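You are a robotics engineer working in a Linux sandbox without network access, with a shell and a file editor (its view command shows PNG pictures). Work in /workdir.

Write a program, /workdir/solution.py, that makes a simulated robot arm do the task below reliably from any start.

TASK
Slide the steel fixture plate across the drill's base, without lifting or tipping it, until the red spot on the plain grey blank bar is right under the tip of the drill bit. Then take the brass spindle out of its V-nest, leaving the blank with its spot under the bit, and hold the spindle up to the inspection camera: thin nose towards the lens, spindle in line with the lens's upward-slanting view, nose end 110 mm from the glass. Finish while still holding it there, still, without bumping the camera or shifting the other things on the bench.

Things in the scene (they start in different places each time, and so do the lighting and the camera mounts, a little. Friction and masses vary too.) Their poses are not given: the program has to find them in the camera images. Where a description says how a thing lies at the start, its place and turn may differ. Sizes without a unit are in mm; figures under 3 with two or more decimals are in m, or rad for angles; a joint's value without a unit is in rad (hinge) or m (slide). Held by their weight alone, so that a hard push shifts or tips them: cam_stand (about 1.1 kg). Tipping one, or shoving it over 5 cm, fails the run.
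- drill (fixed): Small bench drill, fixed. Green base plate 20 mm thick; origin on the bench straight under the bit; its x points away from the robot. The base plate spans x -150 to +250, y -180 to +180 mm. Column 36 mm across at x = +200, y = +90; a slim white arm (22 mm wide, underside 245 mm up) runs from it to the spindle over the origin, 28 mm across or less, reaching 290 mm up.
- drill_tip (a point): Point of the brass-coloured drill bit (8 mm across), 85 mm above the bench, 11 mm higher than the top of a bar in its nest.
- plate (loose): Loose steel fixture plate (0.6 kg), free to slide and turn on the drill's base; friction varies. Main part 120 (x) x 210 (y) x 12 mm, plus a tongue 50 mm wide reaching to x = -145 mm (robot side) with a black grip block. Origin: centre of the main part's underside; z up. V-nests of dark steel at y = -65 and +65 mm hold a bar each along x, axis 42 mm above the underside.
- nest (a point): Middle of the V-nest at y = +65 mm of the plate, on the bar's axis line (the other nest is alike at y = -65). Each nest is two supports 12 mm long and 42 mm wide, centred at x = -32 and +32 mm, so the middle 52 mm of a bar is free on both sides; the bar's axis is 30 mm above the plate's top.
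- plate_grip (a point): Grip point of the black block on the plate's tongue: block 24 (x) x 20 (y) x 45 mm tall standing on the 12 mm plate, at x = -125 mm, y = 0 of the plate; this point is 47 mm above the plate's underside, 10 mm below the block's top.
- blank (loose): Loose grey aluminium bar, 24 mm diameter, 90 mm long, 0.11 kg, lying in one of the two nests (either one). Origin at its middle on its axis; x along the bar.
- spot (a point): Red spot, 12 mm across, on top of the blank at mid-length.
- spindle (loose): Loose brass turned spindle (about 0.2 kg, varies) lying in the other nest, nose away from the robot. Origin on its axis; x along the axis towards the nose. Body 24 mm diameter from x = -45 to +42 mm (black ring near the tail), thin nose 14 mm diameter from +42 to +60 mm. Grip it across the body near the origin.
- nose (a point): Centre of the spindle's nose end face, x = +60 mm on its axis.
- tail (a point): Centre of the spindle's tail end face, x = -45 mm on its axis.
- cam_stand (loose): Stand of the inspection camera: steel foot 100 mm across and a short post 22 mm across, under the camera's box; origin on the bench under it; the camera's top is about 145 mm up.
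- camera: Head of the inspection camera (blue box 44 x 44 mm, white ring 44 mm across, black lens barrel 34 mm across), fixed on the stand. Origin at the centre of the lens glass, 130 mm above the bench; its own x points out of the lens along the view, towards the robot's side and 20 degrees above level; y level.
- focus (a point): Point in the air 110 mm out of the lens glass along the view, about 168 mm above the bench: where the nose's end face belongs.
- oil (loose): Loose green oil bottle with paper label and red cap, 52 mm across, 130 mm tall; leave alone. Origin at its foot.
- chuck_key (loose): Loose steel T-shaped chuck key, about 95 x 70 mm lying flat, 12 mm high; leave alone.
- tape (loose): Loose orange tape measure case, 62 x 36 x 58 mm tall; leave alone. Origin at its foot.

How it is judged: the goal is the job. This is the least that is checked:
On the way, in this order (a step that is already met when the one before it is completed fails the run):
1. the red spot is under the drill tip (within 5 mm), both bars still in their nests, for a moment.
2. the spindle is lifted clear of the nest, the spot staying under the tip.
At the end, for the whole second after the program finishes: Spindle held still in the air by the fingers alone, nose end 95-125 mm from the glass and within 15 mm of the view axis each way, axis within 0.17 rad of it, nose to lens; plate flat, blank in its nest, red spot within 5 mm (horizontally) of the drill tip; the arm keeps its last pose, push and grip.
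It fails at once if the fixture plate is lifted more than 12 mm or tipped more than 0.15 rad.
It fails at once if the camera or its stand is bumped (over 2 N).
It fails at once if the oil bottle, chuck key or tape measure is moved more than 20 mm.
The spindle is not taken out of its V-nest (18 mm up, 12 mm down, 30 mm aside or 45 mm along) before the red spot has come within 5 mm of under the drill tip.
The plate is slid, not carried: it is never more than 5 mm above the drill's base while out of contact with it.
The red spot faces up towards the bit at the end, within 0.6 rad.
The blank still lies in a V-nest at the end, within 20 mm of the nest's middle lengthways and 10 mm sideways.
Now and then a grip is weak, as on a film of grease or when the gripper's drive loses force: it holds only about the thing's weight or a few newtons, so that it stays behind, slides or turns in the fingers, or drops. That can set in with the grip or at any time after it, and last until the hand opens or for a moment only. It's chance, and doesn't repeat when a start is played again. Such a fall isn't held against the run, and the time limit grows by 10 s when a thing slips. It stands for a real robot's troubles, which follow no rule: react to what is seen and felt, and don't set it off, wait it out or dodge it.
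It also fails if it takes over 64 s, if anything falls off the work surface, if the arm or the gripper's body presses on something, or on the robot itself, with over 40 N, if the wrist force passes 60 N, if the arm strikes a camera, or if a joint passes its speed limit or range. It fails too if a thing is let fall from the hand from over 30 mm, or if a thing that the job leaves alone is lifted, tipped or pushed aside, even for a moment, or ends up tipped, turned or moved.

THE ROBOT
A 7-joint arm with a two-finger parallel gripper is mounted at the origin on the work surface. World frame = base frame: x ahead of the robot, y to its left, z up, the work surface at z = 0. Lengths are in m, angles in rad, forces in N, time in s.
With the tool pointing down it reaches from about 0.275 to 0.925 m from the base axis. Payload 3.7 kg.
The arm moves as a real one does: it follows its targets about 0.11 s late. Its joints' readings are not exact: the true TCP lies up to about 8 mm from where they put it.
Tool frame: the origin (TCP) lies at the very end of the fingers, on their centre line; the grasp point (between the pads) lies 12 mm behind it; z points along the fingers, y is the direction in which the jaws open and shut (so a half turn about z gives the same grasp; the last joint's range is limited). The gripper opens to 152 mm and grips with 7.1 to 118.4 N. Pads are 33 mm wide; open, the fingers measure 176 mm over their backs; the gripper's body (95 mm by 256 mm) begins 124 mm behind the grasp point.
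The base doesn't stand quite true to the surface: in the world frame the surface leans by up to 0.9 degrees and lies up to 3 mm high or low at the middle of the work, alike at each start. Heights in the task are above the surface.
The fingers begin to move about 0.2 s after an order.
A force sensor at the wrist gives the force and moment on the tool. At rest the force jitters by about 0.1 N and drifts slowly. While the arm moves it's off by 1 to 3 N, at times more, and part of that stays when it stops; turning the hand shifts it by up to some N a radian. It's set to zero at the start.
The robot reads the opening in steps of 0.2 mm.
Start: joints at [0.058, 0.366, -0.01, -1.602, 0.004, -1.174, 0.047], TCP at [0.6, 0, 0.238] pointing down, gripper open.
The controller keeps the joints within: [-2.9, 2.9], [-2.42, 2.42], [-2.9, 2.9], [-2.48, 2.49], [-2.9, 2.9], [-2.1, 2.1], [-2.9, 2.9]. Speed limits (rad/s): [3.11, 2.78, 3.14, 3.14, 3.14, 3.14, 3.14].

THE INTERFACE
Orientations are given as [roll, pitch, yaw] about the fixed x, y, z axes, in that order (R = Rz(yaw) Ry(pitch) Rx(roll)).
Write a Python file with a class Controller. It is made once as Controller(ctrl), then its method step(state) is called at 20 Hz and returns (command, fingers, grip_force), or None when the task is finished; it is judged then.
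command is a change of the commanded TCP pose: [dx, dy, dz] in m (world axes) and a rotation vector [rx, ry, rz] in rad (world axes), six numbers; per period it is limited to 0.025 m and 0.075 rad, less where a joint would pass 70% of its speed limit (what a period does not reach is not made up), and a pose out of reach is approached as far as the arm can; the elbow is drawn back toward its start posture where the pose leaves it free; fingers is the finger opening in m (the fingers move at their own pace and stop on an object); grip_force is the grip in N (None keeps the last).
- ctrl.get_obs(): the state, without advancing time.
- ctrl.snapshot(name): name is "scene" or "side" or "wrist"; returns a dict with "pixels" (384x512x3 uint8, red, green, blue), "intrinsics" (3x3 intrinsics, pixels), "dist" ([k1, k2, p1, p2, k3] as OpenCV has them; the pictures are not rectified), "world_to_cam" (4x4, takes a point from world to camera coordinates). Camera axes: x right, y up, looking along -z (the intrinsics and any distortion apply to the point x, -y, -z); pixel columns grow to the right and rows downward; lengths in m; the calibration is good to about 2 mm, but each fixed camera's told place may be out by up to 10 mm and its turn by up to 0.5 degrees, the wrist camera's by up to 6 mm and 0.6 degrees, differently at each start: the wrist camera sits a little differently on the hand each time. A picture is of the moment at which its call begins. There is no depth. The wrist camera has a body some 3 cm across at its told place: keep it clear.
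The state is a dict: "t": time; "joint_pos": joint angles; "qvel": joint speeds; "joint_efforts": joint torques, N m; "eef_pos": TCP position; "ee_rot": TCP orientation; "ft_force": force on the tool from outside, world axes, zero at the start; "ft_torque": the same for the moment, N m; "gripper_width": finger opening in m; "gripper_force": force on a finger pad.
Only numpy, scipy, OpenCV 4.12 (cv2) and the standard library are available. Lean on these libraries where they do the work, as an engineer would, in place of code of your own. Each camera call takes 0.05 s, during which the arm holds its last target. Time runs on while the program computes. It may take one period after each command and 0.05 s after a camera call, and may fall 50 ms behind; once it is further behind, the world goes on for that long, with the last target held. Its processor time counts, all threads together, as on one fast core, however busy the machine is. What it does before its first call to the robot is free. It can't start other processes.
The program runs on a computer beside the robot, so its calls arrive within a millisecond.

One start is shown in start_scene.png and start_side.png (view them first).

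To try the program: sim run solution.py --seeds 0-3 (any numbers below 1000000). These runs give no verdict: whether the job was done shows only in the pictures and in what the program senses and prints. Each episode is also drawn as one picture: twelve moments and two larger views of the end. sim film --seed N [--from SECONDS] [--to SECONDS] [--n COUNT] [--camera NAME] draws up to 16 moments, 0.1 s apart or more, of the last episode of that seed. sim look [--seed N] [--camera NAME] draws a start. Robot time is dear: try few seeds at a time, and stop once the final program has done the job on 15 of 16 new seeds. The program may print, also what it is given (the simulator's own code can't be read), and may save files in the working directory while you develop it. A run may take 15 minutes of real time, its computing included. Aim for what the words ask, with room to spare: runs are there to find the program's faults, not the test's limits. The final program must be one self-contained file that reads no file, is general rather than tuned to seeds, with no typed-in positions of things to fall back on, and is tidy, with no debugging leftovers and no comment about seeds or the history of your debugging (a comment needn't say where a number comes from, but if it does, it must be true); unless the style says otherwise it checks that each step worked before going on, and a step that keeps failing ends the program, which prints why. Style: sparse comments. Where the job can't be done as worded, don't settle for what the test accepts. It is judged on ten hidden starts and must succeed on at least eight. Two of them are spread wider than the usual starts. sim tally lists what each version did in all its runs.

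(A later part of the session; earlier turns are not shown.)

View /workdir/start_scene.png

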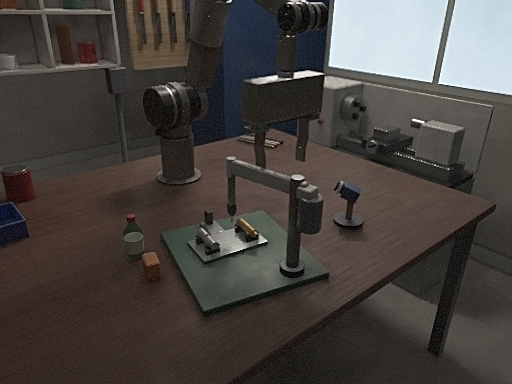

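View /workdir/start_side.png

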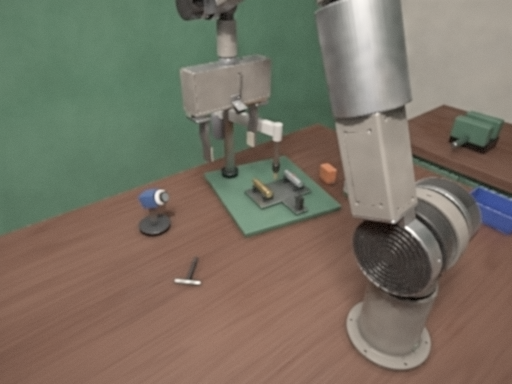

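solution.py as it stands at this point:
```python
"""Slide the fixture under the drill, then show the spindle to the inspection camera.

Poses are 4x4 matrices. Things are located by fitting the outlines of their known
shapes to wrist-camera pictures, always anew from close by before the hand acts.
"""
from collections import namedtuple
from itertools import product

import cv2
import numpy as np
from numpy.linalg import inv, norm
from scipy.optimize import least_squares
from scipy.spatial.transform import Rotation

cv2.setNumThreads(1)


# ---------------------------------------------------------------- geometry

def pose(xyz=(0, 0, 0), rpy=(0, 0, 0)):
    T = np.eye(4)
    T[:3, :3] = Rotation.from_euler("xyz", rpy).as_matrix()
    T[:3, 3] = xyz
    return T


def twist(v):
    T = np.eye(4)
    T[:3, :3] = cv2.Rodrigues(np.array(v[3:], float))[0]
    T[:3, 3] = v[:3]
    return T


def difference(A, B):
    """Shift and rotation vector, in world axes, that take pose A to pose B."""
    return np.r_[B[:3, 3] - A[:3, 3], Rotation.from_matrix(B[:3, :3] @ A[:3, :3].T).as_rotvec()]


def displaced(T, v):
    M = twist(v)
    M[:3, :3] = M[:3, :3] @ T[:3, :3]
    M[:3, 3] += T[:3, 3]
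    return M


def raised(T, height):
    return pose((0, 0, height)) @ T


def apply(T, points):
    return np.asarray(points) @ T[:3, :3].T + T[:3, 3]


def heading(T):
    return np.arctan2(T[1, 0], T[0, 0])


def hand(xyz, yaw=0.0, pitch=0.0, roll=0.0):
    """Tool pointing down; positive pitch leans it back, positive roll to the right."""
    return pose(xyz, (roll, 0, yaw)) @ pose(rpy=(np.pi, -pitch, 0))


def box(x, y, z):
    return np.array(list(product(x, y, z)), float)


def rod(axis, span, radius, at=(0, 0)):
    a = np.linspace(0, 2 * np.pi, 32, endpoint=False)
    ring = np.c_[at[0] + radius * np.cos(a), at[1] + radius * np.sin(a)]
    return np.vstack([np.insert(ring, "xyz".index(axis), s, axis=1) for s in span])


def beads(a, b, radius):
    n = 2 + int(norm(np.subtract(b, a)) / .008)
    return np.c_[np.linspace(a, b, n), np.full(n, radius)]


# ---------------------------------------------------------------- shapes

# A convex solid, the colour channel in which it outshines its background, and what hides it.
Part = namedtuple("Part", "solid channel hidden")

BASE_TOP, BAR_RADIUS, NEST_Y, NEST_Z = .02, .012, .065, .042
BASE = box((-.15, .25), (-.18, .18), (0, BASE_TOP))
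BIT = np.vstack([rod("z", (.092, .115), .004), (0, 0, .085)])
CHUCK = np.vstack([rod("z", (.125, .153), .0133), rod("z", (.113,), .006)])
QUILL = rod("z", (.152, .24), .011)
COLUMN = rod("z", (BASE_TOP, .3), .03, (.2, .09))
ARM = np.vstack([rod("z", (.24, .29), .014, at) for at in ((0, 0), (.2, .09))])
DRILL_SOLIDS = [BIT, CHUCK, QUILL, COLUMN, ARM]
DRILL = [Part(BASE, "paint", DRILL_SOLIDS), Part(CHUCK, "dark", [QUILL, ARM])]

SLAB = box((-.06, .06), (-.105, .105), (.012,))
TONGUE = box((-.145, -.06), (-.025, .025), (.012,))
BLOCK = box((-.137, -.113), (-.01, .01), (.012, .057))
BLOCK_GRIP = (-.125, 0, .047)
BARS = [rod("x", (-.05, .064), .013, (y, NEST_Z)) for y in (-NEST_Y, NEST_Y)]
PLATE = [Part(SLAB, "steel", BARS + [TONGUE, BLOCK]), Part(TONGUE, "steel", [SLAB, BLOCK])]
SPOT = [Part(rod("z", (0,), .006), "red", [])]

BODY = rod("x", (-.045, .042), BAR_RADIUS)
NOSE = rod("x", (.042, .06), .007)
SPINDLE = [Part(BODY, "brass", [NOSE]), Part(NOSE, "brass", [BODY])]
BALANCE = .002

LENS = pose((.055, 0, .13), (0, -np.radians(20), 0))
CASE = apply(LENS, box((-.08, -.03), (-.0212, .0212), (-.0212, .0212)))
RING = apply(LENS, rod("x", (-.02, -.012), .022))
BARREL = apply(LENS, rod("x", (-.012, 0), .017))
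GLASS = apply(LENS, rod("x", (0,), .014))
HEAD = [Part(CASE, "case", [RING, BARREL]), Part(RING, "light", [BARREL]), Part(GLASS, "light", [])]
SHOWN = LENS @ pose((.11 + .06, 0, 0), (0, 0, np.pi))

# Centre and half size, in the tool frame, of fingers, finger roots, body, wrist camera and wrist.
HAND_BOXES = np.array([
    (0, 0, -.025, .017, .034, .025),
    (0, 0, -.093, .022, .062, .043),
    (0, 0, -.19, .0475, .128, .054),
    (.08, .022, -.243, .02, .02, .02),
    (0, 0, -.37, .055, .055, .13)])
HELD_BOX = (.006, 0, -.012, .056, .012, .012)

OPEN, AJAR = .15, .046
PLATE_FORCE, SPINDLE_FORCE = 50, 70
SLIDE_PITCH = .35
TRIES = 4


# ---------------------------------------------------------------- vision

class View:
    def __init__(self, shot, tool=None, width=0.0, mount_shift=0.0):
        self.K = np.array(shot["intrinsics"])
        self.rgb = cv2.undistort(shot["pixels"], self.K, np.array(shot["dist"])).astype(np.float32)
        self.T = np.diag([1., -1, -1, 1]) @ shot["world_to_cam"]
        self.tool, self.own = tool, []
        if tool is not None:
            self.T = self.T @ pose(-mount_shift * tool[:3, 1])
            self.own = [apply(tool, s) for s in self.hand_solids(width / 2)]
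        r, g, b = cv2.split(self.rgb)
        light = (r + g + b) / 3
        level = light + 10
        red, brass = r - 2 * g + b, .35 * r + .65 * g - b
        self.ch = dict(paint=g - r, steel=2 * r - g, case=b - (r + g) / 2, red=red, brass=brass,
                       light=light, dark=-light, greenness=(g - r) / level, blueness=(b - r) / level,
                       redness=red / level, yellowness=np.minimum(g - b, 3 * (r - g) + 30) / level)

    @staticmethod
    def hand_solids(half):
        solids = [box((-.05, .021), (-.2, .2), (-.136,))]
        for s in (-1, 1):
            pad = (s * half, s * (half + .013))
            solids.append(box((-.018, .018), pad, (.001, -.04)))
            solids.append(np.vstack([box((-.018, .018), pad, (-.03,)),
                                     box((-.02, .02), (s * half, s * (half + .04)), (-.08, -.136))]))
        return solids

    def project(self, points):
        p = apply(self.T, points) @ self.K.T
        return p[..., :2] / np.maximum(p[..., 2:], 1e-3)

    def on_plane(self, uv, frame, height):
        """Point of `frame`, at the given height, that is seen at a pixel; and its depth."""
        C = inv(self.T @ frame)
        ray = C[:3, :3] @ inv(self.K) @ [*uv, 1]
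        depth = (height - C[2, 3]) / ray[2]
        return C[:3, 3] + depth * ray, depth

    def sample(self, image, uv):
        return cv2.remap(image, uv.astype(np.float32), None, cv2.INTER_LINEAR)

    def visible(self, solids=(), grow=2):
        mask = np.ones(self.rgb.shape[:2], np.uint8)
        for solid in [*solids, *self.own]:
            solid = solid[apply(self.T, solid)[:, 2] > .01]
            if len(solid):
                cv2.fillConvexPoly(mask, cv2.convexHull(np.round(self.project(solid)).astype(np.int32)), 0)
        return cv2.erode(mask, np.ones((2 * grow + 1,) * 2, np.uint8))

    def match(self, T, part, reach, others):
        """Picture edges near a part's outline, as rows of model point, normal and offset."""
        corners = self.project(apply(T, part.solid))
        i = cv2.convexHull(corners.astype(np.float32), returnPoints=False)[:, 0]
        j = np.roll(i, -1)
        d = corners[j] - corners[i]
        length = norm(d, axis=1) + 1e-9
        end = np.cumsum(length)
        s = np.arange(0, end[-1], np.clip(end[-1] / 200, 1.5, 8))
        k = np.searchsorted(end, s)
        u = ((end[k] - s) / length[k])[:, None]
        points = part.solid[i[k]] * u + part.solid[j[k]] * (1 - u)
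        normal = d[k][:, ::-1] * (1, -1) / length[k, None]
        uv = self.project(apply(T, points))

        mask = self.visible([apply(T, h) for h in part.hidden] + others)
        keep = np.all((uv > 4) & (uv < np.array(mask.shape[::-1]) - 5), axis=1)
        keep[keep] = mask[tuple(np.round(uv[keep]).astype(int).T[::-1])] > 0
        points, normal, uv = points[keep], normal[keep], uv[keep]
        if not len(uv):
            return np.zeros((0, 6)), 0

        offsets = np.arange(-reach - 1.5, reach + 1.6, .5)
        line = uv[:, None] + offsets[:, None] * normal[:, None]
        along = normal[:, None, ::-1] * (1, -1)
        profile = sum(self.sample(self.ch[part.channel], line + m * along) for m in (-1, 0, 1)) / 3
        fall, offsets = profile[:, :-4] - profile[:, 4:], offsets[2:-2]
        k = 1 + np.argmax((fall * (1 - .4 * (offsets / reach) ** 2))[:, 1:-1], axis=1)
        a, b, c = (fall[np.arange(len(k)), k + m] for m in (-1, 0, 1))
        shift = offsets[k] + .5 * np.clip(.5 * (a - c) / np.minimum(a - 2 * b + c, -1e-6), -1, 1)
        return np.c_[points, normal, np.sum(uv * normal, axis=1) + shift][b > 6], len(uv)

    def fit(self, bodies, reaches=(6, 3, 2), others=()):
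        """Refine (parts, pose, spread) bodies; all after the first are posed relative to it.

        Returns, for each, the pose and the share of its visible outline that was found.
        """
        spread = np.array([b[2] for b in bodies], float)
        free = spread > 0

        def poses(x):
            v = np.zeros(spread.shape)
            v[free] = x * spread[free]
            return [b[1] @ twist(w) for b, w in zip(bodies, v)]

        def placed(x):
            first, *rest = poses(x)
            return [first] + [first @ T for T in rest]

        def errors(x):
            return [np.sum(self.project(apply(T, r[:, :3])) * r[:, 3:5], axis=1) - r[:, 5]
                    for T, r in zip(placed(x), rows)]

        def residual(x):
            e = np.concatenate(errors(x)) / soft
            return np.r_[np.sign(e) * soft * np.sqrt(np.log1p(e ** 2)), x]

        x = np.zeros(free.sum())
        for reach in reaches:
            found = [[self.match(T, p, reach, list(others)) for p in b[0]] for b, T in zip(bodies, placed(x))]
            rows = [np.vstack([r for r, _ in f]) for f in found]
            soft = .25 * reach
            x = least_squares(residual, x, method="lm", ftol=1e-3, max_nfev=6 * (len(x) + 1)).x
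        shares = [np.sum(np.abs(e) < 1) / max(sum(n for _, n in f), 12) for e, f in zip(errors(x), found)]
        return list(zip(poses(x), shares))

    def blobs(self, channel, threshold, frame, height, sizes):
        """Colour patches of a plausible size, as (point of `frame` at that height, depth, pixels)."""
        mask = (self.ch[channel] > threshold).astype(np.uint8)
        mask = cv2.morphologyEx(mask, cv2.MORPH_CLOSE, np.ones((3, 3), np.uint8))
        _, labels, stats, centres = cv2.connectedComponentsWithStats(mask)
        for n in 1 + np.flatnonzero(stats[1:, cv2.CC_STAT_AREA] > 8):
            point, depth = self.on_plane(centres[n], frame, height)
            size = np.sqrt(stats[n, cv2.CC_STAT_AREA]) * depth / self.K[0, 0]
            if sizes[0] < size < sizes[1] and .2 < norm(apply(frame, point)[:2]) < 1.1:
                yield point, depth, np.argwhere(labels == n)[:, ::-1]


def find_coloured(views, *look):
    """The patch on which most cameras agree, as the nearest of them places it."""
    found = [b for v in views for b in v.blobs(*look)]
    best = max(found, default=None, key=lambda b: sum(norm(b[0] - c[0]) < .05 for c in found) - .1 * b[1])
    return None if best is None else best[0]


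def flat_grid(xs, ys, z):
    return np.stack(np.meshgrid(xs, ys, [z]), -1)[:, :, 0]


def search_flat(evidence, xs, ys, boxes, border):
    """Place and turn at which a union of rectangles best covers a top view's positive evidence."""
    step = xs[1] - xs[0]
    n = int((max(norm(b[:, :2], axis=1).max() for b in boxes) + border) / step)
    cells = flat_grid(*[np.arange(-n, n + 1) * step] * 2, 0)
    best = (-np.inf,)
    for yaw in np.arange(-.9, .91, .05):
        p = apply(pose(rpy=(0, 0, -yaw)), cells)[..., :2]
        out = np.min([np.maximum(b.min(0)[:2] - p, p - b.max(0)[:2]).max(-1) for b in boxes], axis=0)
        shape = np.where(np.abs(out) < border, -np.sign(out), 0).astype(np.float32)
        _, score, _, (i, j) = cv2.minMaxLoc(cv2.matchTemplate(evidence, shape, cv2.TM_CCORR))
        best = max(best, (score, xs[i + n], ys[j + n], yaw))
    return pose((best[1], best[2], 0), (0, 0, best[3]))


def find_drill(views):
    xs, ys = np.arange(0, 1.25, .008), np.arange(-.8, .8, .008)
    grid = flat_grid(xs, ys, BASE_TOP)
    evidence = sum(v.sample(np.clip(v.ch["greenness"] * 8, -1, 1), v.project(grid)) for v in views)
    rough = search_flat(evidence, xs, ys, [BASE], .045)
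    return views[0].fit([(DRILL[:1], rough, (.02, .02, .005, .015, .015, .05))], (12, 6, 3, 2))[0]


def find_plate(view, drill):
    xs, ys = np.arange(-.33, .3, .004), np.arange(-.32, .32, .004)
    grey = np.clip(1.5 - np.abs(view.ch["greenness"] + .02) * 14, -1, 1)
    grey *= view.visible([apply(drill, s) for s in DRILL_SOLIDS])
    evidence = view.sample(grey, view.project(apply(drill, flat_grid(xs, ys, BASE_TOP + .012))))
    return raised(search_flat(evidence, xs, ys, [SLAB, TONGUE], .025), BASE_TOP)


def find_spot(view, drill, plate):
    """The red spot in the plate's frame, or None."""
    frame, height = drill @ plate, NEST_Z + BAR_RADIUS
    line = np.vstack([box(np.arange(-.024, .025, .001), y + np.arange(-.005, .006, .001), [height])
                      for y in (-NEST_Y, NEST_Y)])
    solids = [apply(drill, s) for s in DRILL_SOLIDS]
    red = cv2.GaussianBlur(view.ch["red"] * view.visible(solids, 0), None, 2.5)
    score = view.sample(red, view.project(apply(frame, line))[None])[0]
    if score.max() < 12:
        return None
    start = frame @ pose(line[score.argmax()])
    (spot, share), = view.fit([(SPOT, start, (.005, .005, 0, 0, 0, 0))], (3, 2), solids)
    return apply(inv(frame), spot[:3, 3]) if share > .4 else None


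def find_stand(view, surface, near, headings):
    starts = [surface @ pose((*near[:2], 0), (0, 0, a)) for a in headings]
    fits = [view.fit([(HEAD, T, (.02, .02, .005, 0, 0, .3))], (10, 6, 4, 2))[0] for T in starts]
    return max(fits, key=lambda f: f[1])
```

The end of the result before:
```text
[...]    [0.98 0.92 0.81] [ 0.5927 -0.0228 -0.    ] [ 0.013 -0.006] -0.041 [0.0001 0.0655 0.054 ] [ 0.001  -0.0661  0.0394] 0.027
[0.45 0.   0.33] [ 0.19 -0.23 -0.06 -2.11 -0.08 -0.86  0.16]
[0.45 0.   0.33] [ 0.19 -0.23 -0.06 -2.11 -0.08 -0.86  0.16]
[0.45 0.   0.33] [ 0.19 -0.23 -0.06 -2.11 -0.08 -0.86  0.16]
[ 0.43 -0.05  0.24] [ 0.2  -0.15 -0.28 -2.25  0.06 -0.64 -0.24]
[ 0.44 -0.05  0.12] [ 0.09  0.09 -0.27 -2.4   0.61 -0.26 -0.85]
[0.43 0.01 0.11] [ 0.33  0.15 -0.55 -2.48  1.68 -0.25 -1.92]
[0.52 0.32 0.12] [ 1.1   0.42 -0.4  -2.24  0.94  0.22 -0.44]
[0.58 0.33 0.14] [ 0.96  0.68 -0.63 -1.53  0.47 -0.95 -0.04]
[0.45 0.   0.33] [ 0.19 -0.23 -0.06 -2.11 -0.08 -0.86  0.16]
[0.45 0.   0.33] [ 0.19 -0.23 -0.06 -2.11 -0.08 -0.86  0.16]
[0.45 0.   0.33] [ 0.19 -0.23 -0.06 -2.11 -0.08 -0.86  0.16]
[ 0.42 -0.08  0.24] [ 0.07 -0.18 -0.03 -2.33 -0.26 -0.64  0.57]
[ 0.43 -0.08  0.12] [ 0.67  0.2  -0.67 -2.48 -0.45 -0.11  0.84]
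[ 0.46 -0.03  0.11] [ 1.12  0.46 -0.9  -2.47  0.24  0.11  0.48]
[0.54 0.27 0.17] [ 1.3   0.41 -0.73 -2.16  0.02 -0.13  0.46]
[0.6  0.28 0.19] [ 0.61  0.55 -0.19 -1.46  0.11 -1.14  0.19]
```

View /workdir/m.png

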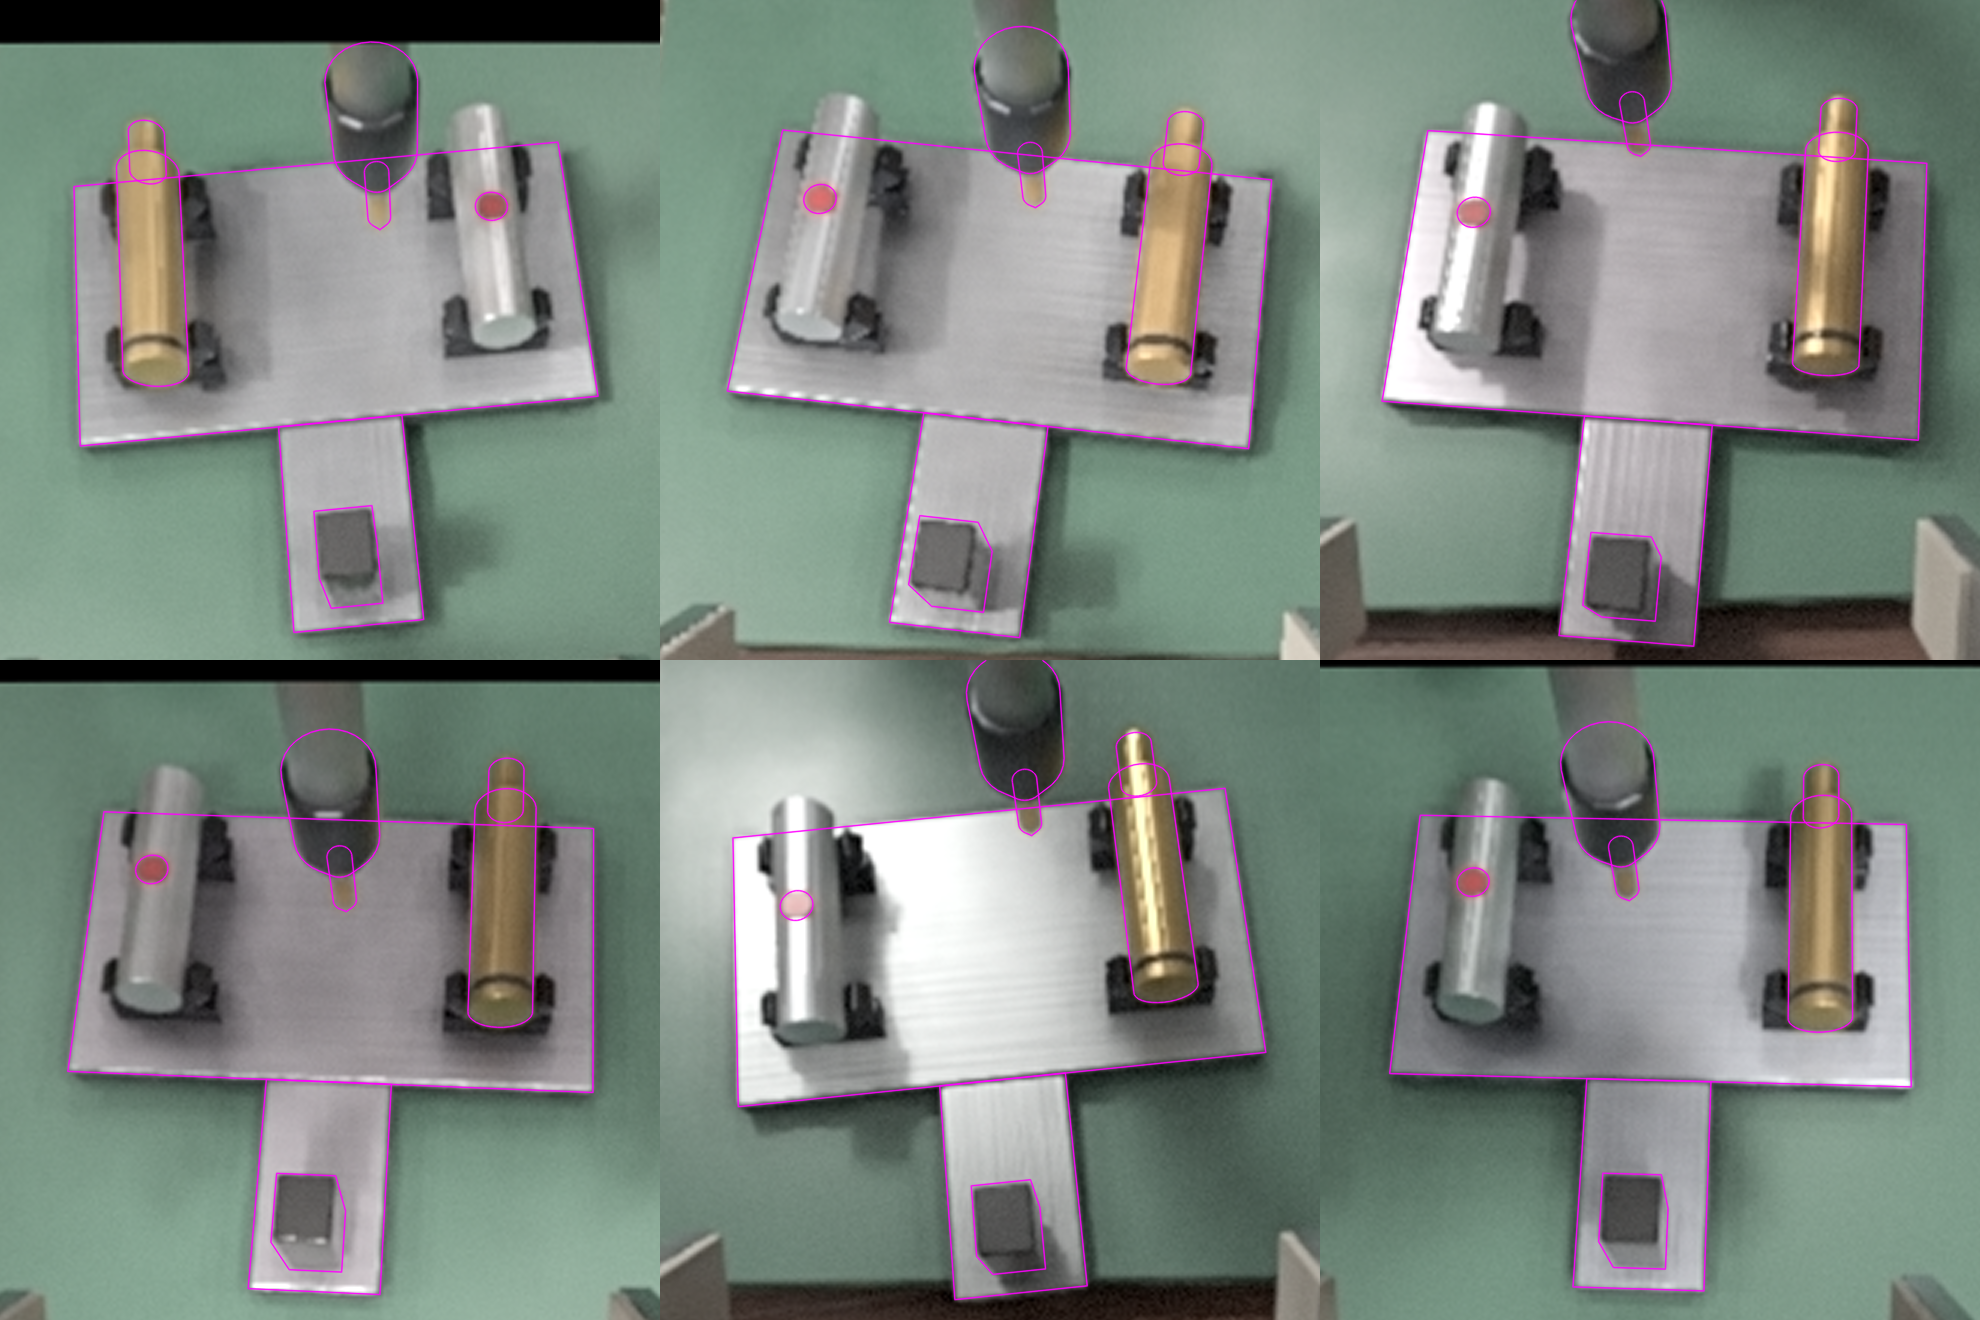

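```bash
cd /workdir; cat > t6.py <<'E'
from solution import *
import pickle,glob
S=[st for f in glob.glob('d/[ab]*.pkl') for n,st,sh in pickle.load(open(f,'rb'))]
def fk(q,p,sg):
    T=pose((0,0,p[0]),(0,0,q[0]))@pose(rpy=(0,q[1],0))@pose((0,0,p[1]),(0,0,q[2]))@pose((p[4],0,0),(0,-q[3],0))@pose((p[5],0,p[2]),(0,0,q[4]))@pose(rpy=(0,-q[5],0))@pose((p[6],0,p[3]),(0,0,q[6]))
    return T
r=least_squares(lambda p:np.concatenate([fk(s['joint_pos'],p,0)[:3,3]-s['eef_pos'] for s in S]),[.3,.4,.4,.4,0,0,0]);print(r.x.round(4),abs(r.fun).max())
h,a,b,c=r.x[:4]
for z in (.055,.12,.2):
 for R in (.33,.37,.41,.45,.5):
  o=[]
  for pt in (-.35,0,.1,.2,.3,.4):
    w=np.array([R-c*np.sin(pt),z+c*np.cos(pt)-h]);d=norm(w)
    e=np.arccos((d*d-a*a-b*b)/2/a/b); q2=np.arctan2(*w)-np.arctan2(b*np.sin(e),a+b*np.cos(e)); o.append(f'{e:.2f}/{np.pi-pt-q2-e:.2f}')
  print(z,R,*o)
E
python3 t6.py
```

```text
[ 0.4015  0.5441  0.4873  0.415  -0.0236  0.0775  0.0009] 0.03821591954025805
0.055 0.33 2.19/0.81 2.48/0.37 2.57/0.23 2.65/0.06 2.74/-0.13 2.82/-0.36
0.055 0.37 2.10/0.86 2.40/0.41 2.49/0.26 2.57/0.10 2.66/-0.08 2.74/-0.30
0.055 0.41 2.01/0.91 2.32/0.45 2.41/0.30 2.49/0.14 2.58/-0.03 2.66/-0.24
0.055 0.45 1.92/0.96 2.23/0.49 2.32/0.34 2.41/0.18 2.50/0.01 2.58/-0.19
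0.055 0.5 1.80/1.02 2.12/0.55 2.22/0.40 2.31/0.24 2.39/0.07 2.48/-0.12
0.12 0.33 2.17/0.96 2.45/0.58 2.53/0.46 2.61/0.34 2.69/0.20 2.77/0.03
0.12 0.37 2.08/0.99 2.37/0.60 2.45/0.47 2.53/0.34 2.62/0.19 2.70/0.03
0.12 0.41 1.99/1.03 2.29/0.62 2.37/0.49 2.46/0.35 2.54/0.20 2.63/0.04
0.12 0.45 1.90/1.08 2.20/0.65 2.29/0.52 2.38/0.37 2.46/0.22 2.55/0.05
0.12 0.5 1.78/1.13 2.10/0.69 2.19/0.55 2.28/0.41 2.36/0.25 2.45/0.08
0.2 0.33 2.12/1.14 2.37/0.83 2.44/0.73 2.52/0.64 2.59/0.54 2.67/0.43
0.2 0.37 2.03/1.17 2.29/0.83 2.37/0.72 2.45/0.61 2.53/0.50 2.61/0.38
0.2 0.41 1.94/1.20 2.22/0.83 2.30/0.72 2.38/0.60 2.46/0.48 2.55/0.35
0.2 0.45 1.85/1.23 2.14/0.84 2.22/0.73 2.31/0.60 2.39/0.47 2.48/0.33
0.2 0.5 1.73/1.27 2.04/0.87 2.12/0.74 2.21/0.61 2.30/0.48 2.39/0.33
```

```bash
cd /workdir; cat > t6.py <<'E'
from solution import *
import pickle,glob
S=[st for f in glob.glob('d/[ab]*.pkl') for n,st,sh in pickle.load(open(f,'rb'))][::2]
def fk(q,p,sg):
    q=q*np.r_[1,1,sg[0],1,sg[1],1,sg[2]]
    return pose((0,0,p[0]),(0,0,q[0]))@pose((p[7],p[8],0),(0,q[1],0))@pose((0,0,p[1]),(0,0,q[2]))@pose((p[4],p[9],0),(0,-q[3],0))@pose((p[5],0,p[2]),(0,0,q[4]))@pose((0,p[10],0),(0,-q[5],0))@pose((p[6],0,p[3]),(0,0,q[6]))
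best=None
for sg in product((1,-1),(1,-1),(1,)):
  r=least_squares(lambda p:np.r_[np.concatenate([fk(s['joint_pos'],p,sg)[:3,3]-s['eef_pos'] for s in S]),p[4:]*.001],[.3,.4,.4,.4]+[0]*7);print(sg,r.x.round(4),abs(r.fun).max())
  if best is None or r.cost<best[0].cost: best=r,sg
r,sg=best
for z in (.055,.12,.2):
 for R in (.33,.37,.41,.45,.5):
  o=[]
  for pt in (-.35,0,.1,.2,.3,.4):
    def f(x):
        T=fk(np.array([0,x[0],0,x[1],0,x[2],0]),r.x,sg); return [T[0,3]-R,T[2,3]-z,T[0,2]-np.sin(pt)]
    q=least_squares(f,[.3,-2,-.6]).x; o.append(f'{q[1]:.2f}/{q[2]:.2f}')
  print(z,R,*o)
E
python3 t6.py
```

```text
(1, 1, 1) [ 0.3034  0.5506  0.4371  0.4102 -0.      0.      0.     -0.      0.09
 -0.0698 -0.0504] 8.999943680522046e-05
(1, -1, 1) [ 0.1966  0.3204  0.394   0.0978  0.0927 -0.0231 -0.0322 -0.0075 -0.0352
  0.0401 -0.0556] 0.1367118268862788
(-1, 1, 1) [-0.4678 -0.0351 -0.1704 -0.3021  0.0406 -0.443  -0.0436  0.5418 -0.7759
  0.7988 -0.1303] 0.25709286804800063
(-1, -1, 1) [-0.4634 -0.1894 -0.2218 -0.5362  0.2448 -0.3906  0.0801  0.591  -0.7167
  0.5601  0.093 ] 0.2184999947685532
0.055 0.33 -2.13/-0.94 -2.41/-0.53 -2.50/-0.39 -2.59/-0.25 -2.68/-0.08 -2.77/0.11
0.055 0.37 -2.03/-0.98 -2.33/-0.56 -2.42/-0.42 -2.51/-0.27 -2.60/-0.10 -2.69/0.09
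0.055 0.41 -1.94/-1.03 -2.24/-0.59 -2.33/-0.45 -2.42/-0.30 -2.52/-0.13 -2.61/0.06
0.055 0.45 -1.84/-1.08 -2.16/-0.63 -2.25/-0.48 -2.34/-0.33 -2.43/-0.16 -2.53/0.02
0.055 0.5 -1.71/-1.15 -2.04/-0.68 -2.14/-0.53 -2.23/-0.38 -2.33/-0.21 -2.42/-0.03
0.12 0.33 -2.07/-1.10 -2.34/-0.74 -2.42/-0.63 -2.50/-0.51 -2.58/-0.39 -2.66/-0.25
0.12 0.37 -1.98/-1.13 -2.26/-0.75 -2.34/-0.63 -2.43/-0.51 -2.51/-0.37 -2.60/-0.23
0.12 0.41 -1.89/-1.17 -2.18/-0.77 -2.26/-0.65 -2.35/-0.51 -2.44/-0.37 -2.53/-0.22
0.12 0.45 -1.79/-1.21 -2.09/-0.79 -2.18/-0.66 -2.27/-0.53 -2.36/-0.38 -2.45/-0.22
0.12 0.5 -1.66/-1.27 -1.98/-0.83 -2.08/-0.70 -2.17/-0.55 -2.26/-0.40 -2.36/-0.24
0.2 0.33 -1.98/-1.29 -2.22/-0.98 -2.29/-0.89 -2.36/-0.79 -2.44/-0.69 -2.52/-0.59
0.2 0.37 -1.90/-1.32 -2.15/-0.98 -2.23/-0.88 -2.30/-0.77 -2.38/-0.66 -2.46/-0.54
0.2 0.41 -1.80/-1.35 -2.07/-0.98 -2.15/-0.87 -2.24/-0.76 -2.32/-0.64 -2.40/-0.51
0.2 0.45 -1.71/-1.38 -1.99/-1.00 -2.08/-0.88 -2.16/-0.76 -2.25/-0.63 -2.34/-0.49
0.2 0.5 -1.58/-1.43 -1.89/-1.02 -1.98/-0.89 -2.07/-0.77 -2.16/-0.63 -2.25/-0.49
```

```bash
cd /workdir; python3 - <<'E'
s=open('solution.py').read()
s=s.replace('''SPOT = [Part(rod("z", (0,), .006), "red", [])]''','''SPOT = [Part(rod("z", (0,), .006), "red", [])]
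SPOT_Z = NEST_Z + BAR_RADIUS + .001''')
s=s.replace("frame, height = drill @ plate, NEST_Z + BAR_RADIUS","frame = drill @ plate").replace(".001), [height])",".001), [SPOT_Z])")
s=s.replace('''BODY = rod("x", (-.045, .042), BAR_RADIUS)
NOSE = rod("x", (.042, .06), .007)''','''# The brass outline shows slightly slimmer than the part is.
BODY = rod("x", (-.0447, .0417), .0116)
NOSE = rod("x", (.0417, .0597), .0066)''')
s=s.replace("SLIDE_PITCH = .35\n","")
s+='''

def find_spindle(view, drill, near):
    """Pose of a spindle lying anywhere near a point, and the share of its outline found."""
    best = (None, 0)
    solids = [apply(drill, s) for s in DRILL_SOLIDS]
    for point, _, pixels in view.blobs("yellowness", .27, drill, .03, (.018, .07)):
        if norm(apply(drill, point)[:2] - near[:2]) > .1:
            continue
        dx, dy, u, v = cv2.fitLine(pixels.astype(np.float32), cv2.DIST_L2, 0, .01, .01)[:, 0]
        for height, sign in product((.012, .032, .055), (-1, 1)):
            a, b = (view.on_plane((u + k * dx, v + k * dy), drill, height)[0] for k in (0, sign))
            start = drill @ pose(a, (0, 0, np.arctan2(*(b - a)[1::-1])))
            fit, = view.fit([(SPINDLE, start, (.02, .01, .006, 0, .05, .1))], (10, 5, 2), solids)
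            best = max(best, fit, key=lambda f: f[1])
    return best


def find_held(view, expected):
    """Pose of the spindle in the tool frame, and the share of its outline found."""
    def refine(start):
        (T, share), = view.fit([(SPINDLE, view.tool @ start, (.01, .001, .005, 0, .1, .01))], (6, 3, 2))
        return inv(view.tool) @ T, share

    best = refine(expected)
    if best[1] < .7:
        starts = [expected @ pose((x, 0, 0), (0, turn, 0))
                  for x, turn in product((-.012, 0, .012), (-.8, -.4, 0, .4, .8))]
        best = max([best, *map(refine, starts)], key=lambda f: f[1])
    return best


# ---------------------------------------------------------------- control

class Failure(Exception):
    pass


class Dropped(Exception):
    pass


class Controller:
    def __init__(self, ctrl):
        self.ctrl = ctrl
        self.program = self.job()
        self.opening, self.force = OPEN, PLATE_FORCE
        self.state = self.target = None
        self.drill = self.plate = self.spot = self.stand = self.bottle = None
        self.spindle = self.held = None
        self.mount_shift = 0.0

    def step(self, state):
        self.state = state
        try:
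            return next(self.program), self.opening, self.force
        except StopIteration:
            print("Done: the spot is under the bit and the spindle is held up to the camera.")
        except Failure as reason:
            print("Stopped:", reason)
        return None

    def job(self):
        self.target = self.tool
        yield from self.survey()
        yield from self.locate_stand()
        yield from self.align_plate()
        for _ in range(TRIES + 1):
            try:
                if (yield from self.pick_spindle()) and (yield from self.show_spindle()):
                    return
            except Dropped:
                print("The spindle slipped out of the fingers.")
                self.held = None
                yield from self.search_spindle()
        raise Failure("the spindle could not be kept in the fingers")

    # Sensing

    @property
    def tool(self):
        return pose(self.state["eef_pos"], self.state["ee_rot"])

    @property
    def load(self):
        return np.array(self.state["ft_force"])

    @property
    def nest(self):
        return self.drill @ self.plate @ pose((0, -np.sign(self.spot[1]) * NEST_Y, NEST_Z))

    @property
    def spot_error(self):
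        return norm(apply(self.plate, self.spot)[:2])

    def look(self):
        self.state = self.ctrl.get_obs()
        return View(self.ctrl.snapshot("wrist"), self.tool, self.state["gripper_width"], self.mount_shift)

    def look_around(self):
        return [self.look()] + [View(self.ctrl.snapshot(name)) for name in ("side", "scene")]

    def track_plate(self, view):
        """Update drill, plate and spot from one picture; False if the plate was not seen."""
        def refine(plate, reaches):
            return view.fit([(DRILL, self.drill, (.005, .005, .004, .004, .004, .01)),
                             (PLATE, plate, (.01, .01, 0, 0, 0, .05))],
                            reaches, [apply(self.drill, s) for s in (ARM, COLUMN)])

        fits = None if self.plate is None else refine(self.plate, (7, 4, 2))
        if fits is None or fits[1][1] < .6:
            fits = refine(find_plate(view, self.drill), (10, 6, 3, 2))
        if min(share for _, share in fits) < .45:
            return False
        self.drill, self.plate = (T for T, _ in fits)
        spot = find_spot(view, self.drill, self.plate)
        if spot is not None:
            self.spot = spot
        return self.spot is not None

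    def see_plate(self):
        for _ in range(TRIES):
            view = self.look()
            if self.track_plate(view):
                return view
            yield from self.wait(.1)
        raise Failure("the fixture plate is not to be seen")

    # Moving

    def command(self, goal):
        change = difference(self.target, goal)
        self.target = goal
        yield change
        if self.held is not None and self.state["gripper_width"] < .018:
            raise Dropped

    def wait(self, seconds):
        for _ in range(round(seconds * 20)):
            yield from self.command(self.target)

    def path(self, goal, speed):
        start, change = self.target, difference(self.target, goal)
        extent = max(norm(change[:3]), .35 * norm(change[3:]))
        duration = max(extent / speed, np.sqrt(extent / speed), .15)
        for u in np.linspace(0, 1, 1 + int(np.ceil(duration * 20)))[1:]:
            yield displaced(start, change * u ** 3 * (10 - 15 * u + 6 * u * u))

    def move(self, goal, speed=.22):
        unloaded = self.load
        for T in self.path(goal, speed):
            yield from self.command(T)
            if norm(self.load - unloaded) > 20:
                yield from self.command(self.tool)
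                raise Failure("the hand ran into something")

    def settle(self, tolerance=.002):
        """Wait for the arm to arrive, making up for what the controller left out."""
        yield from self.wait(.2)
        for _ in range(30):
            error = difference(self.tool, self.target)
            off = max(norm(error[:3]), .15 * norm(error[3:]))
            if off < tolerance and np.abs(self.state["qvel"]).max() < .03:
                return
            yield error * (.2 if off > .005 else .06)

    def lower(self, goal, limit):
        """Move slowly to the goal; on meeting resistance, back off a little and return False."""
        unloaded, down = self.load, goal[:3, 3] - self.target[:3, 3]
        down /= norm(down)
        for T in [*self.path(goal, .04), goal, goal, goal]:
            yield from self.command(T)
            if (unloaded - self.load) @ down > limit:
                yield from self.command(pose(-.002 * down) @ self.tool)
                yield from self.wait(.3)
                return False
        return True

    def set_fingers(self, opening):
        self.opening = opening
        yield from self.wait(.3)
        for _ in range(30):
            before = self.state["gripper_width"]
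            yield from self.wait(.1)
            if abs(self.state["gripper_width"] - before) < .0003:
                return

    def grip(self, width, force):
        """Close gently on a thing of known width; True if it is between the pads."""
        self.force = 10
        for self.opening in np.arange(self.opening, width - .004, -.002):
            yield from self.wait(.05)
        yield from self.set_fingers(0)
        self.force = force
        yield from self.wait(.3)
        return abs(self.state["gripper_width"] - width) < .004

    def release(self):
        self.held = None
        yield from self.set_fingers(AJAR)

    # Keeping clear

    def obstacles(self):
        """Spheres, as rows of centre and radius."""
        groups = [(self.drill, beads((0, 0, .1), (0, 0, .28), .014)),
                  (self.drill, beads((0, 0, .256), (.2, .09, .256), .013)),
                  (self.drill, beads((0, 0, .28), (.2, .09, .28), .013)),
                  (self.drill, beads((.2, .09, .02), (.2, .09, .28), .025)),
                  (self.drill, beads((.24, .11, .19), (.24, .11, .26), .055)),
                  (self.stand, beads((-.01, 0, .105), (.04, 0, .125), .033)),
                  (self.stand, beads((0, 0, -.02), (0, 0, 0), .05))]
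        if self.bottle is not None:
            groups += [(self.bottle, beads((0, 0, .02), (0, 0, .09), .028)),
                       (self.bottle, beads((0, 0, .1), (0, 0, .12), .015))]
        if self.spot is not None:
            plate, y = self.drill @ self.plate, self.spot[1]
            groups += [(plate, beads((-.125, 0, .02), (-.125, 0, .047), .016)),
                       (plate, beads((-.04, y, NEST_Z), (.04, y, NEST_Z), BAR_RADIUS))]
        return np.vstack([np.c_[apply(T, b[:, :3]), b[:, 3]] for T, b in groups])

    def clearance(self, poses, spheres):
        boxes = HAND_BOXES if self.held is None else np.vstack([HAND_BOXES, HELD_BOX])
        gaps = []
        for T in poses:
            outside = np.abs(apply(inv(T), spheres[:, :3])[:, None] - boxes[:, :3]) - boxes[:, 3:]
            gaps.append(np.min(norm(np.maximum(outside, 0), axis=2) - spheres[:, 3:]))
        return min(gaps)

    def travel(self, goal, speed=.22):
        """Go to a pose directly, round the front of the drill, or over everything."""
        def withdrawn(T):
            local = inv(self.drill) @ T
            local[0, 3], local[2, 3] = min(local[0, 3], -.17), max(local[2, 3], .13)
            return self.drill @ local

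        def aloft(T):
            return raised(T, max(.33 - T[2, 3], 0))

        def gap(route):
            legs = zip([start, *route], route)
            return self.clearance([displaced(A, u * difference(A, B)) for A, B in legs
                                   for u in np.linspace(0, 1, 14)], spheres)

        start, spheres = self.target, self.obstacles()
        routes = [[goal], [withdrawn(start), goal], [withdrawn(goal), goal],
                  [withdrawn(start), withdrawn(goal), goal], [aloft(start), aloft(goal), goal]]
        wanted = min(.035, self.clearance([start, goal], spheres) - .003)
        route = next((r for r in routes if gap(r) >= wanted), None) or max(routes, key=gap)
        if gap(route) < .004:
            raise Failure("there is no free way for the hand")
        for T in route:
            yield from self.move(T, speed)

    # Finding things

    def survey(self):
        x, y, _ = self.target[:3, 3]
        yield from self.move(hand((x, y, .33)))
        for back in (.15, .2, .08):
            yield from self.move(hand((x - back, y, .34), pitch=.35))
            yield from self.settle(.005)
            views = self.look_around()
            self.drill, share = find_drill(views)
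            head = find_coloured(views, "blueness", .18, self.drill, .11, (.03, .08))
            if share > .5 and head is not None:
                break
        else:
            raise Failure("the drill or the inspection camera is not to be seen")
        self.stand = self.drill @ pose((*head[:2], 0))
        self.stand = self.stand @ pose(rpy=(0, 0, np.pi + self.bearing(self.stand) - heading(self.stand)))
        self.find_bottle(views)

    def find_bottle(self, views):
        caps = [cap for view in views for cap, _, _ in view.blobs("redness", .5, self.drill, .122, (.015, .04))]
        cap = min(caps, key=norm, default=None)
        if cap is not None and .2 < norm(cap[:2]) < .5:
            self.bottle = self.drill @ pose((*cap[:2], 0))

    @staticmethod
    def bearing(T):
        return np.arctan2(T[1, 3], T[0, 3])

    def locate_stand(self):
        """Measure the camera from above, until two views agree."""
        measured = False
        for attempt in range(TRIES):
            yield from self.travel(self.stand @ hand((.11 + .02 * attempt, -.01, .19), np.pi, .1 * attempt))
            yield from self.settle(.005)
            view = self.look()
            head = find_coloured([view], "blueness", .18, self.stand, .12, (.03, .09))
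            if head is None:
                continue
            turns = (-.1, .1) if measured else np.arange(-1.2, 1.21, .2)
            stand, share = find_stand(view, self.stand, head, turns)
            change = np.abs(difference(self.stand, stand))
            agreed = measured and change[:3].max() < .01 and change[5] < .05
            measured = share > .5
            if measured:
                self.stand = displaced(stand, difference(stand, self.stand) / 2) if agreed else stand
                if agreed:
                    return
        raise Failure("the inspection camera could not be measured")

    def overlook_plate(self):
        for y in (0, .07, -.07):
            yield from self.travel(self.drill @ hand((-.16, y, .2), pitch=.22))
            yield from self.settle(.005)
            view = self.look()
            if self.track_plate(view):
                self.find_bottle([view])
                return
        raise Failure("the fixture plate or its red spot is not to be seen")

    def search_spindle(self):
        """Find a spindle that has fallen, once it has come to rest."""
        near = self.target[:3, 3]
        yield from self.release()
        for attempt in range(2 * TRIES):
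            above = hand((*near[:2], .33), np.arctan2(near[1], near[0])) @ pose((-.03, .05 * (-1) ** attempt, 0))
            yield from self.travel(above)
            yield from self.settle(.005)
            views = self.look_around()
            seen = find_coloured(views, "yellowness", .27, self.drill, .03, (.022, .07))
            if seen is None:
                continue
            near = apply(self.drill, seen)
            first, _ = find_spindle(views[0], self.drill, near)
            yield from self.wait(.2)
            spindle, share = find_spindle(self.look(), self.drill, near)
            if first is not None and share > .5 and norm(difference(first, spindle)[:2]) < .006:
                self.spindle = spindle
                return
        raise Failure("the fallen spindle was not found at rest")

    # The plate

    def block_grasp(self):
        plate = self.drill @ self.plate
        # Close to the base the elbow's range leaves less room to lean back.
        pitch = np.interp(norm(apply(plate, BLOCK_GRIP)[:2]), (.33, .43), (.06, .2))
        return plate @ hand(BLOCK_GRIP, pitch=pitch) @ pose((-.002, 0, .014))

    def align_plate(self):
        yield from self.overlook_plate()
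        self.opening = AJAR
        for _ in range(TRIES):
            yield from self.travel(raised(self.block_grasp(), .045))
            yield from self.settle()
            yield from self.see_plate()
            yield from self.lower(self.block_grasp(), 8)
            yield from self.settle(.001)
            if (yield from self.grip(.02, PLATE_FORCE)):
                yield from self.slide_plate()
            yield from self.release()
            yield from self.move(raised(self.target, .05))
            yield from self.settle(.004)
            yield from self.see_plate()
            if self.spot_error < .002:
                self.spindle = self.spindle if self.spindle is not None else self.nest
                return
            print(f"The spot is {1000 * self.spot_error:.1f} mm off; gripping the plate again.")
        raise Failure("the spot could not be brought under the bit")

    def slide_plate(self):
        """Slide the gripped plate into place, keeping a light downward push on it."""
        unloaded = self.load[2]
        yield from self.see_plate()
        # The pads centre the block, which shows how far sideways the wrist camera is out.
        aside = apply(inv(self.tool) @ self.drill @ self.plate, BLOCK_GRIP)[1]
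        self.mount_shift -= aside
        self.drill = pose(-aside * self.tool[:3, 1]) @ self.drill
        turn = np.clip(heading(self.plate), -.05, .05)
        for _ in range(TRIES):
            wanted = pose((0, 0, BASE_TOP), (0, 0, turn)) @ pose((*-self.spot[:2], 0))
            goal = self.drill @ wanted @ inv(self.drill @ self.plate) @ self.target
            give = 0.0
            for T in [*self.path(goal, .04), *[goal] * 8]:
                give += 2e-5 * np.clip(self.load[2] - unloaded - 2, -10, 10)
                yield from self.command(raised(T, give))
                if norm(self.load) > 35:
                    yield from self.command(self.tool)
                    return
            self.plate = wanted
            yield from self.see_plate()
            slipped = norm(difference(self.plate, wanted)[:2]) > .008
            if self.spot_error < .0007 or slipped:
                return
            turn = heading(self.plate)

    # The spindle

    def spindle_grasp(self, spindle, tilt):
        """Hand pose across the spindle's balance point, fingertips short of what it lies on."""
        pitch, roll = tilt
        height = (inv(self.drill) @ spindle)[2, 3]
        depth = .016 if self.in_nest(spindle) else .009 - .034 * abs(roll) - .017 * pitch
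        return spindle @ hand((BALANCE, 0, 0), 0, pitch, roll) @ pose((0, 0, min(depth, height)))

    def in_nest(self, spindle):
        offset = (inv(self.nest) @ spindle)[:3, 3]
        return np.all(np.abs(offset) < (.03, .008, .012))

    def best_tilt(self, spindle):
        spheres = self.obstacles()

        def merit(tilt):
            grasp = self.spindle_grasp(spindle, tilt)
            gap = self.clearance([grasp, grasp @ pose((0, 0, -.045))], spheres)
            return min(gap, .025) - .02 * tilt[0] - .01 * abs(tilt[1])

        return max(product((0, .1, .2), np.arange(-.3, .31, .05)), key=merit)

    def pick_spindle(self):
        """Lift the spindle; True if it is then well held, with the spot still in place."""
        away = heading(pose(rpy=(0, 0, -self.bearing(self.spindle))) @ self.spindle)
        # With the nose towards the robot the wrist cannot turn far enough to grip it the right way round.
        backwards = abs(away) > 2.5
        flip = pose(rpy=(0, 0, np.pi * backwards))
        tilt = self.best_tilt(self.spindle @ flip)
        back = pose((0, 0, -.045))
        nested = self.in_nest(self.spindle)

        self.opening = AJAR
        yield from self.travel(self.spindle_grasp(self.spindle @ flip, tilt) @ back)
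        yield from self.settle()
        if nested:
            along = (inv(self.nest) @ self.spindle)[0, 3]
            view = yield from self.see_plate()
            if self.spot_error > .003:
                yield from self.align_plate()
                self.spindle = self.nest @ pose((along, 0, 0))
                return False
            start, spread = self.nest @ pose((along, 0, 0)), (.01, .001, .0005, 0, 0, .01)
        else:
            view, start, spread = self.look(), self.spindle, (.01, .01, .004, 0, .05, .1)
        (spindle, share), = view.fit([(SPINDLE, start, spread)], (12, 6, 3, 2))
        if share < .45:
            yield from self.search_spindle()
            return False

        self.spindle = spindle
        grasp = self.spindle_grasp(spindle @ flip, tilt)
        yield from self.move(grasp @ pose((0, 0, -.035)))
        if (yield from self.lower(grasp, 6)):
            yield from self.settle(.0007)
        if not (yield from self.grip(2 * BAR_RADIUS, SPINDLE_FORCE)):
            yield from self.release()
            yield from self.move(self.target @ back)
            return False

        along, _, depth = (inv(self.tool) @ spindle)[:3, 3]
        gripped = self.held = pose((along, 0, depth)) @ inv(hand((0, 0, 0), 0, tilt[0])) @ flip
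        grasp = self.target
        if backwards:
            yield from self.move(raised(grasp, .015))
            yield from self.move(displaced(grasp, (0, 0, .015, 0, 0, -np.sign(away))))
            self.spindle = raised(self.target, -.015) @ gripped
            yield from self.put_down(raised(self.target, -.015))
            return False

        yield from self.move(raised(grasp, .012) if nested else grasp @ pose((0, 0, -.012)), .06)
        yield from self.move(grasp @ back if nested else raised(grasp, .1), .1)
        yield from self.settle(.004)
        view = self.look()
        self.held, share = find_held(view, gripped)
        if share < .45 or self.has_moved(gripped, self.held, .004, .12):
            print("The spindle slipped while being lifted; gripping it again.")
            yield from self.put_down(grasp)
            return False
        if nested and self.track_plate(view) and self.spot_error > .004:
            yield from self.put_down(grasp)
            return False
        return True

    @staticmethod
    def has_moved(before, after, shift, turn):
        change = difference(before, after)
        return norm(change[:3]) > shift or norm(change[3:]) > turn

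    def put_down(self, goal):
        yield from self.lower(goal, 5)
        yield from self.release()
        yield from self.move(self.target @ pose((0, 0, -.04)))

    def show_spindle(self):
        """Hold the spindle to the lens; False if it would not stay put and was laid back in its nest."""
        for _ in range(TRIES):
            goal = self.stand @ SHOWN @ inv(self.held)
            yield from self.travel(goal, .16)
            yield from self.settle(.001)
            first, _ = find_held(self.look(), self.held)
            yield from self.wait(.3)
            held, share = find_held(self.look(), first)
            sliding = self.has_moved(first, held, .002, .05)
            moved = self.has_moved(self.held, held, .003, .05)
            self.held = held
            if share < .45 or sliding or held[2, 3] > -.003 or abs(held[2, 0]) > .45:
                break
            if not moved:
                return True
            print("The spindle has shifted in the fingers; making up for it.")
        print("The spindle is not safely held; laying it back to grip it again.")
        self.spindle = self.nest
        grasp = self.spindle_grasp(self.nest, self.best_tilt(self.nest)) @ pose((-self.held[0, 3], 0, 0))
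        yield from self.travel(grasp @ pose((0, 0, -.06)), .12)
        yield from self.put_down(grasp)
        return False
'''
open('solution.py','w').write(s)
E
cat > dbg.txt <<'E'


import pickle as _pk, glob as _gl, time as _tm
np.set_printoptions(precision=4,suppress=True,linewidth=200)
_Base=Controller
class _Ctl:
    def __init__(s,c,o): s.c=c; s.o=o
    def get_obs(s): return s.c.get_obs()
    def snapshot(s,n):
        st=s.c.get_obs(); sh=s.c.snapshot(n); s.o.shots.append((n,st,sh,dict(drill=s.o.drill,plate=s.o.plate,held=s.o.held,stand=s.o.stand,ms=s.o.mount_shift,spindle=s.o.spindle))); return sh
_fh=find_held
def find_held(v,e):
    T,q=_fh(v,e); print('   held',T[:3,3],'pitch %.3f'%T[2,0],'q %.2f'%q,'exp',e[:3,3],'%.3f'%e[2,0]); return T,q
_fs=find_stand
def find_stand(*a):
    T,q=_fs(*a); print('   stand',T[:3,3],'%.3f q %.2f'%(heading(T),q)); return T,q
_fsp=find_spot
def find_spot(*a):
    r=_fsp(*a); _Base.direct=r is not None; return r
class Controller(_Base):
    def __init__(s,c):
        s.shots=[];s.log=[];s.k=len(_gl.glob('d/r*.pkl'));super().__init__(_Ctl(c,s));s.last=None
    def where(s):
        g=s.program;o=[]
        while g is not None and g.gi_frame is not None: o.append(g.gi_code.co_name); g=g.gi_yieldfrom
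        return o
    def track_plate(s,v):
        r=super().track_plate(v)
        if s.spot is not None: print('   %.1f plate'%s.state['t'],r,'D',s.drill[:3,3],'%.2f'%heading(s.drill),'P',s.plate[:2,3],'%.3f'%heading(s.plate),'spot',(apply(s.plate,s.spot)[:2]*1000).round(1),'seen' if s.direct else 'inferred','ms %.1f'%(s.mount_shift*1000))
        return r
    def best_tilt(s,sp):
        t=super().best_tilt(sp); print('   tilt',np.round(t,2),'gap %.3f'%s.clearance([s.spindle_grasp(sp,t)],s.obstacles()),'bottle',None if s.bottle is None else (inv(s.drill)@s.bottle)[:2,3]); return t
    def step(s,st):
        try: r=super().step(st)
        except Exception:
            import traceback; print(traceback.format_exc()); r=None
        w=s.where(); s.log.append((st,s.target,w,s.opening,s.force))
        r=s.tamper(r,w)
        if r is None:
            s.look_around(); print('   end t %.1f'%st['t'],'log',s.k,'q4min %.2f q6max %.2f'%(min(l[0]['joint_pos'][3] for l in s.log),max(l[0]['joint_pos'][5] for l in s.log)))
            _pk.dump((s.shots,s.log),open(f'd/r{s.k:03d}.pkl','wb'))
        return r
    def tamper(s,r,w): return r
E
cat > go.sh <<'E'
cat solution.py dbg.txt $2 > dev.py; sim run dev.py --seeds $1
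E
sh go.sh 0
```

```text
seed 0: ran (33.22 s, 0.27 s of it while the program computed)
  peaks (forces smoothed over 0.04 s; joint_speed as a share of its limit): {'wrist_N': 49.75, 'joint_speed': 0.41}
  printed:
       stand [0.6733 0.348  0.005 ] -2.900 q 0.98
       stand [0.6721 0.3492 0.0039] -2.899 q 0.99
       9.9 plate True D [ 0.6077 -0.0387  0.0014] 0.14 P [0.0123 0.0232] 0.069 spot [ 16.4 -41.7] seen ms 0.0
       10.9 plate True D [ 0.6084 -0.0394  0.0012] 0.14 P [0.0123 0.0233] 0.073 spot [ 17.  -41.7] seen ms 0.0
       13.9 plate True D [ 0.6088 -0.0395  0.0012] 0.15 P [0.0123 0.0233] 0.072 spot [ 16.9 -42.2] seen ms 0.0
       15.7 plate True D [ 0.6084 -0.0391  0.0011] 0.14 P [0.0131 0.0236] 0.071 spot [ 17.6 -41.8] seen ms -0.3
    The spot is 45.4 mm off; gripping the plate again.
       16.3 plate True D [ 0.6084 -0.0392  0.0012] 0.14 P [0.013  0.0235] 0.071 spot [ 17.5 -41.5] seen ms -0.3
       19.3 plate True D [ 0.6088 -0.0392  0.0011] 0.14 P [0.013  0.0235] 0.071 spot [ 17.7 -41.9] seen ms -0.3
       21.1 plate True D [ 0.6085 -0.0391  0.0013] 0.14 P [0.0143 0.0242] 0.073 spot [ 19.4 -41. ] seen ms -0.2
    The spot is 45.3 mm off; gripping the plate again.
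       21.6 plate True D [ 0.6084 -0.0392  0.0012] 0.14 P [0.0143 0.0243] 0.073 spot [ 18.7 -40.9] seen ms -0.2
       24.6 plate True D [ 0.6089 -0.0394  0.0012] 0.14 P [0.0142 0.0245] 0.073 spot [ 18.9 -41.1] seen ms -0.2
       26.5 plate True D [ 0.6085 -0.0392  0.0012] 0.14 P [0.015  0.0282] 0.069 spot [ 19.5 -36.7] seen ms -0.3
    The spot is 41.6 mm off; gripping the plate again.
       26.9 plate True D [ 0.6086 -0.039   0.0012] 0.14 P [0.0149 0.0281] 0.071 spot [ 19.4 -37.2] seen ms -0.3
       29.9 plate True D [ 0.6089 -0.0391  0.0012] 0.14 P [0.0147 0.0281] 0.070 spot [ 19.4 -37.3] seen ms -0.3
       31.7 plate True D [ 0.6086 -0.039   0.0013] 0.14 P [0.0157 0.0302] 0.067 spot [ 20.  -35.1] seen ms -0.1
    The spot is 40.4 mm off; gripping the plate again.
    Stopped: the spot could not be brought under the bit
       end t 31.7 log 0 q4min -2.20 q6max -0.39
seed 0 drawn, picture: /workdir/pics/film_14_0.png
1 run
```

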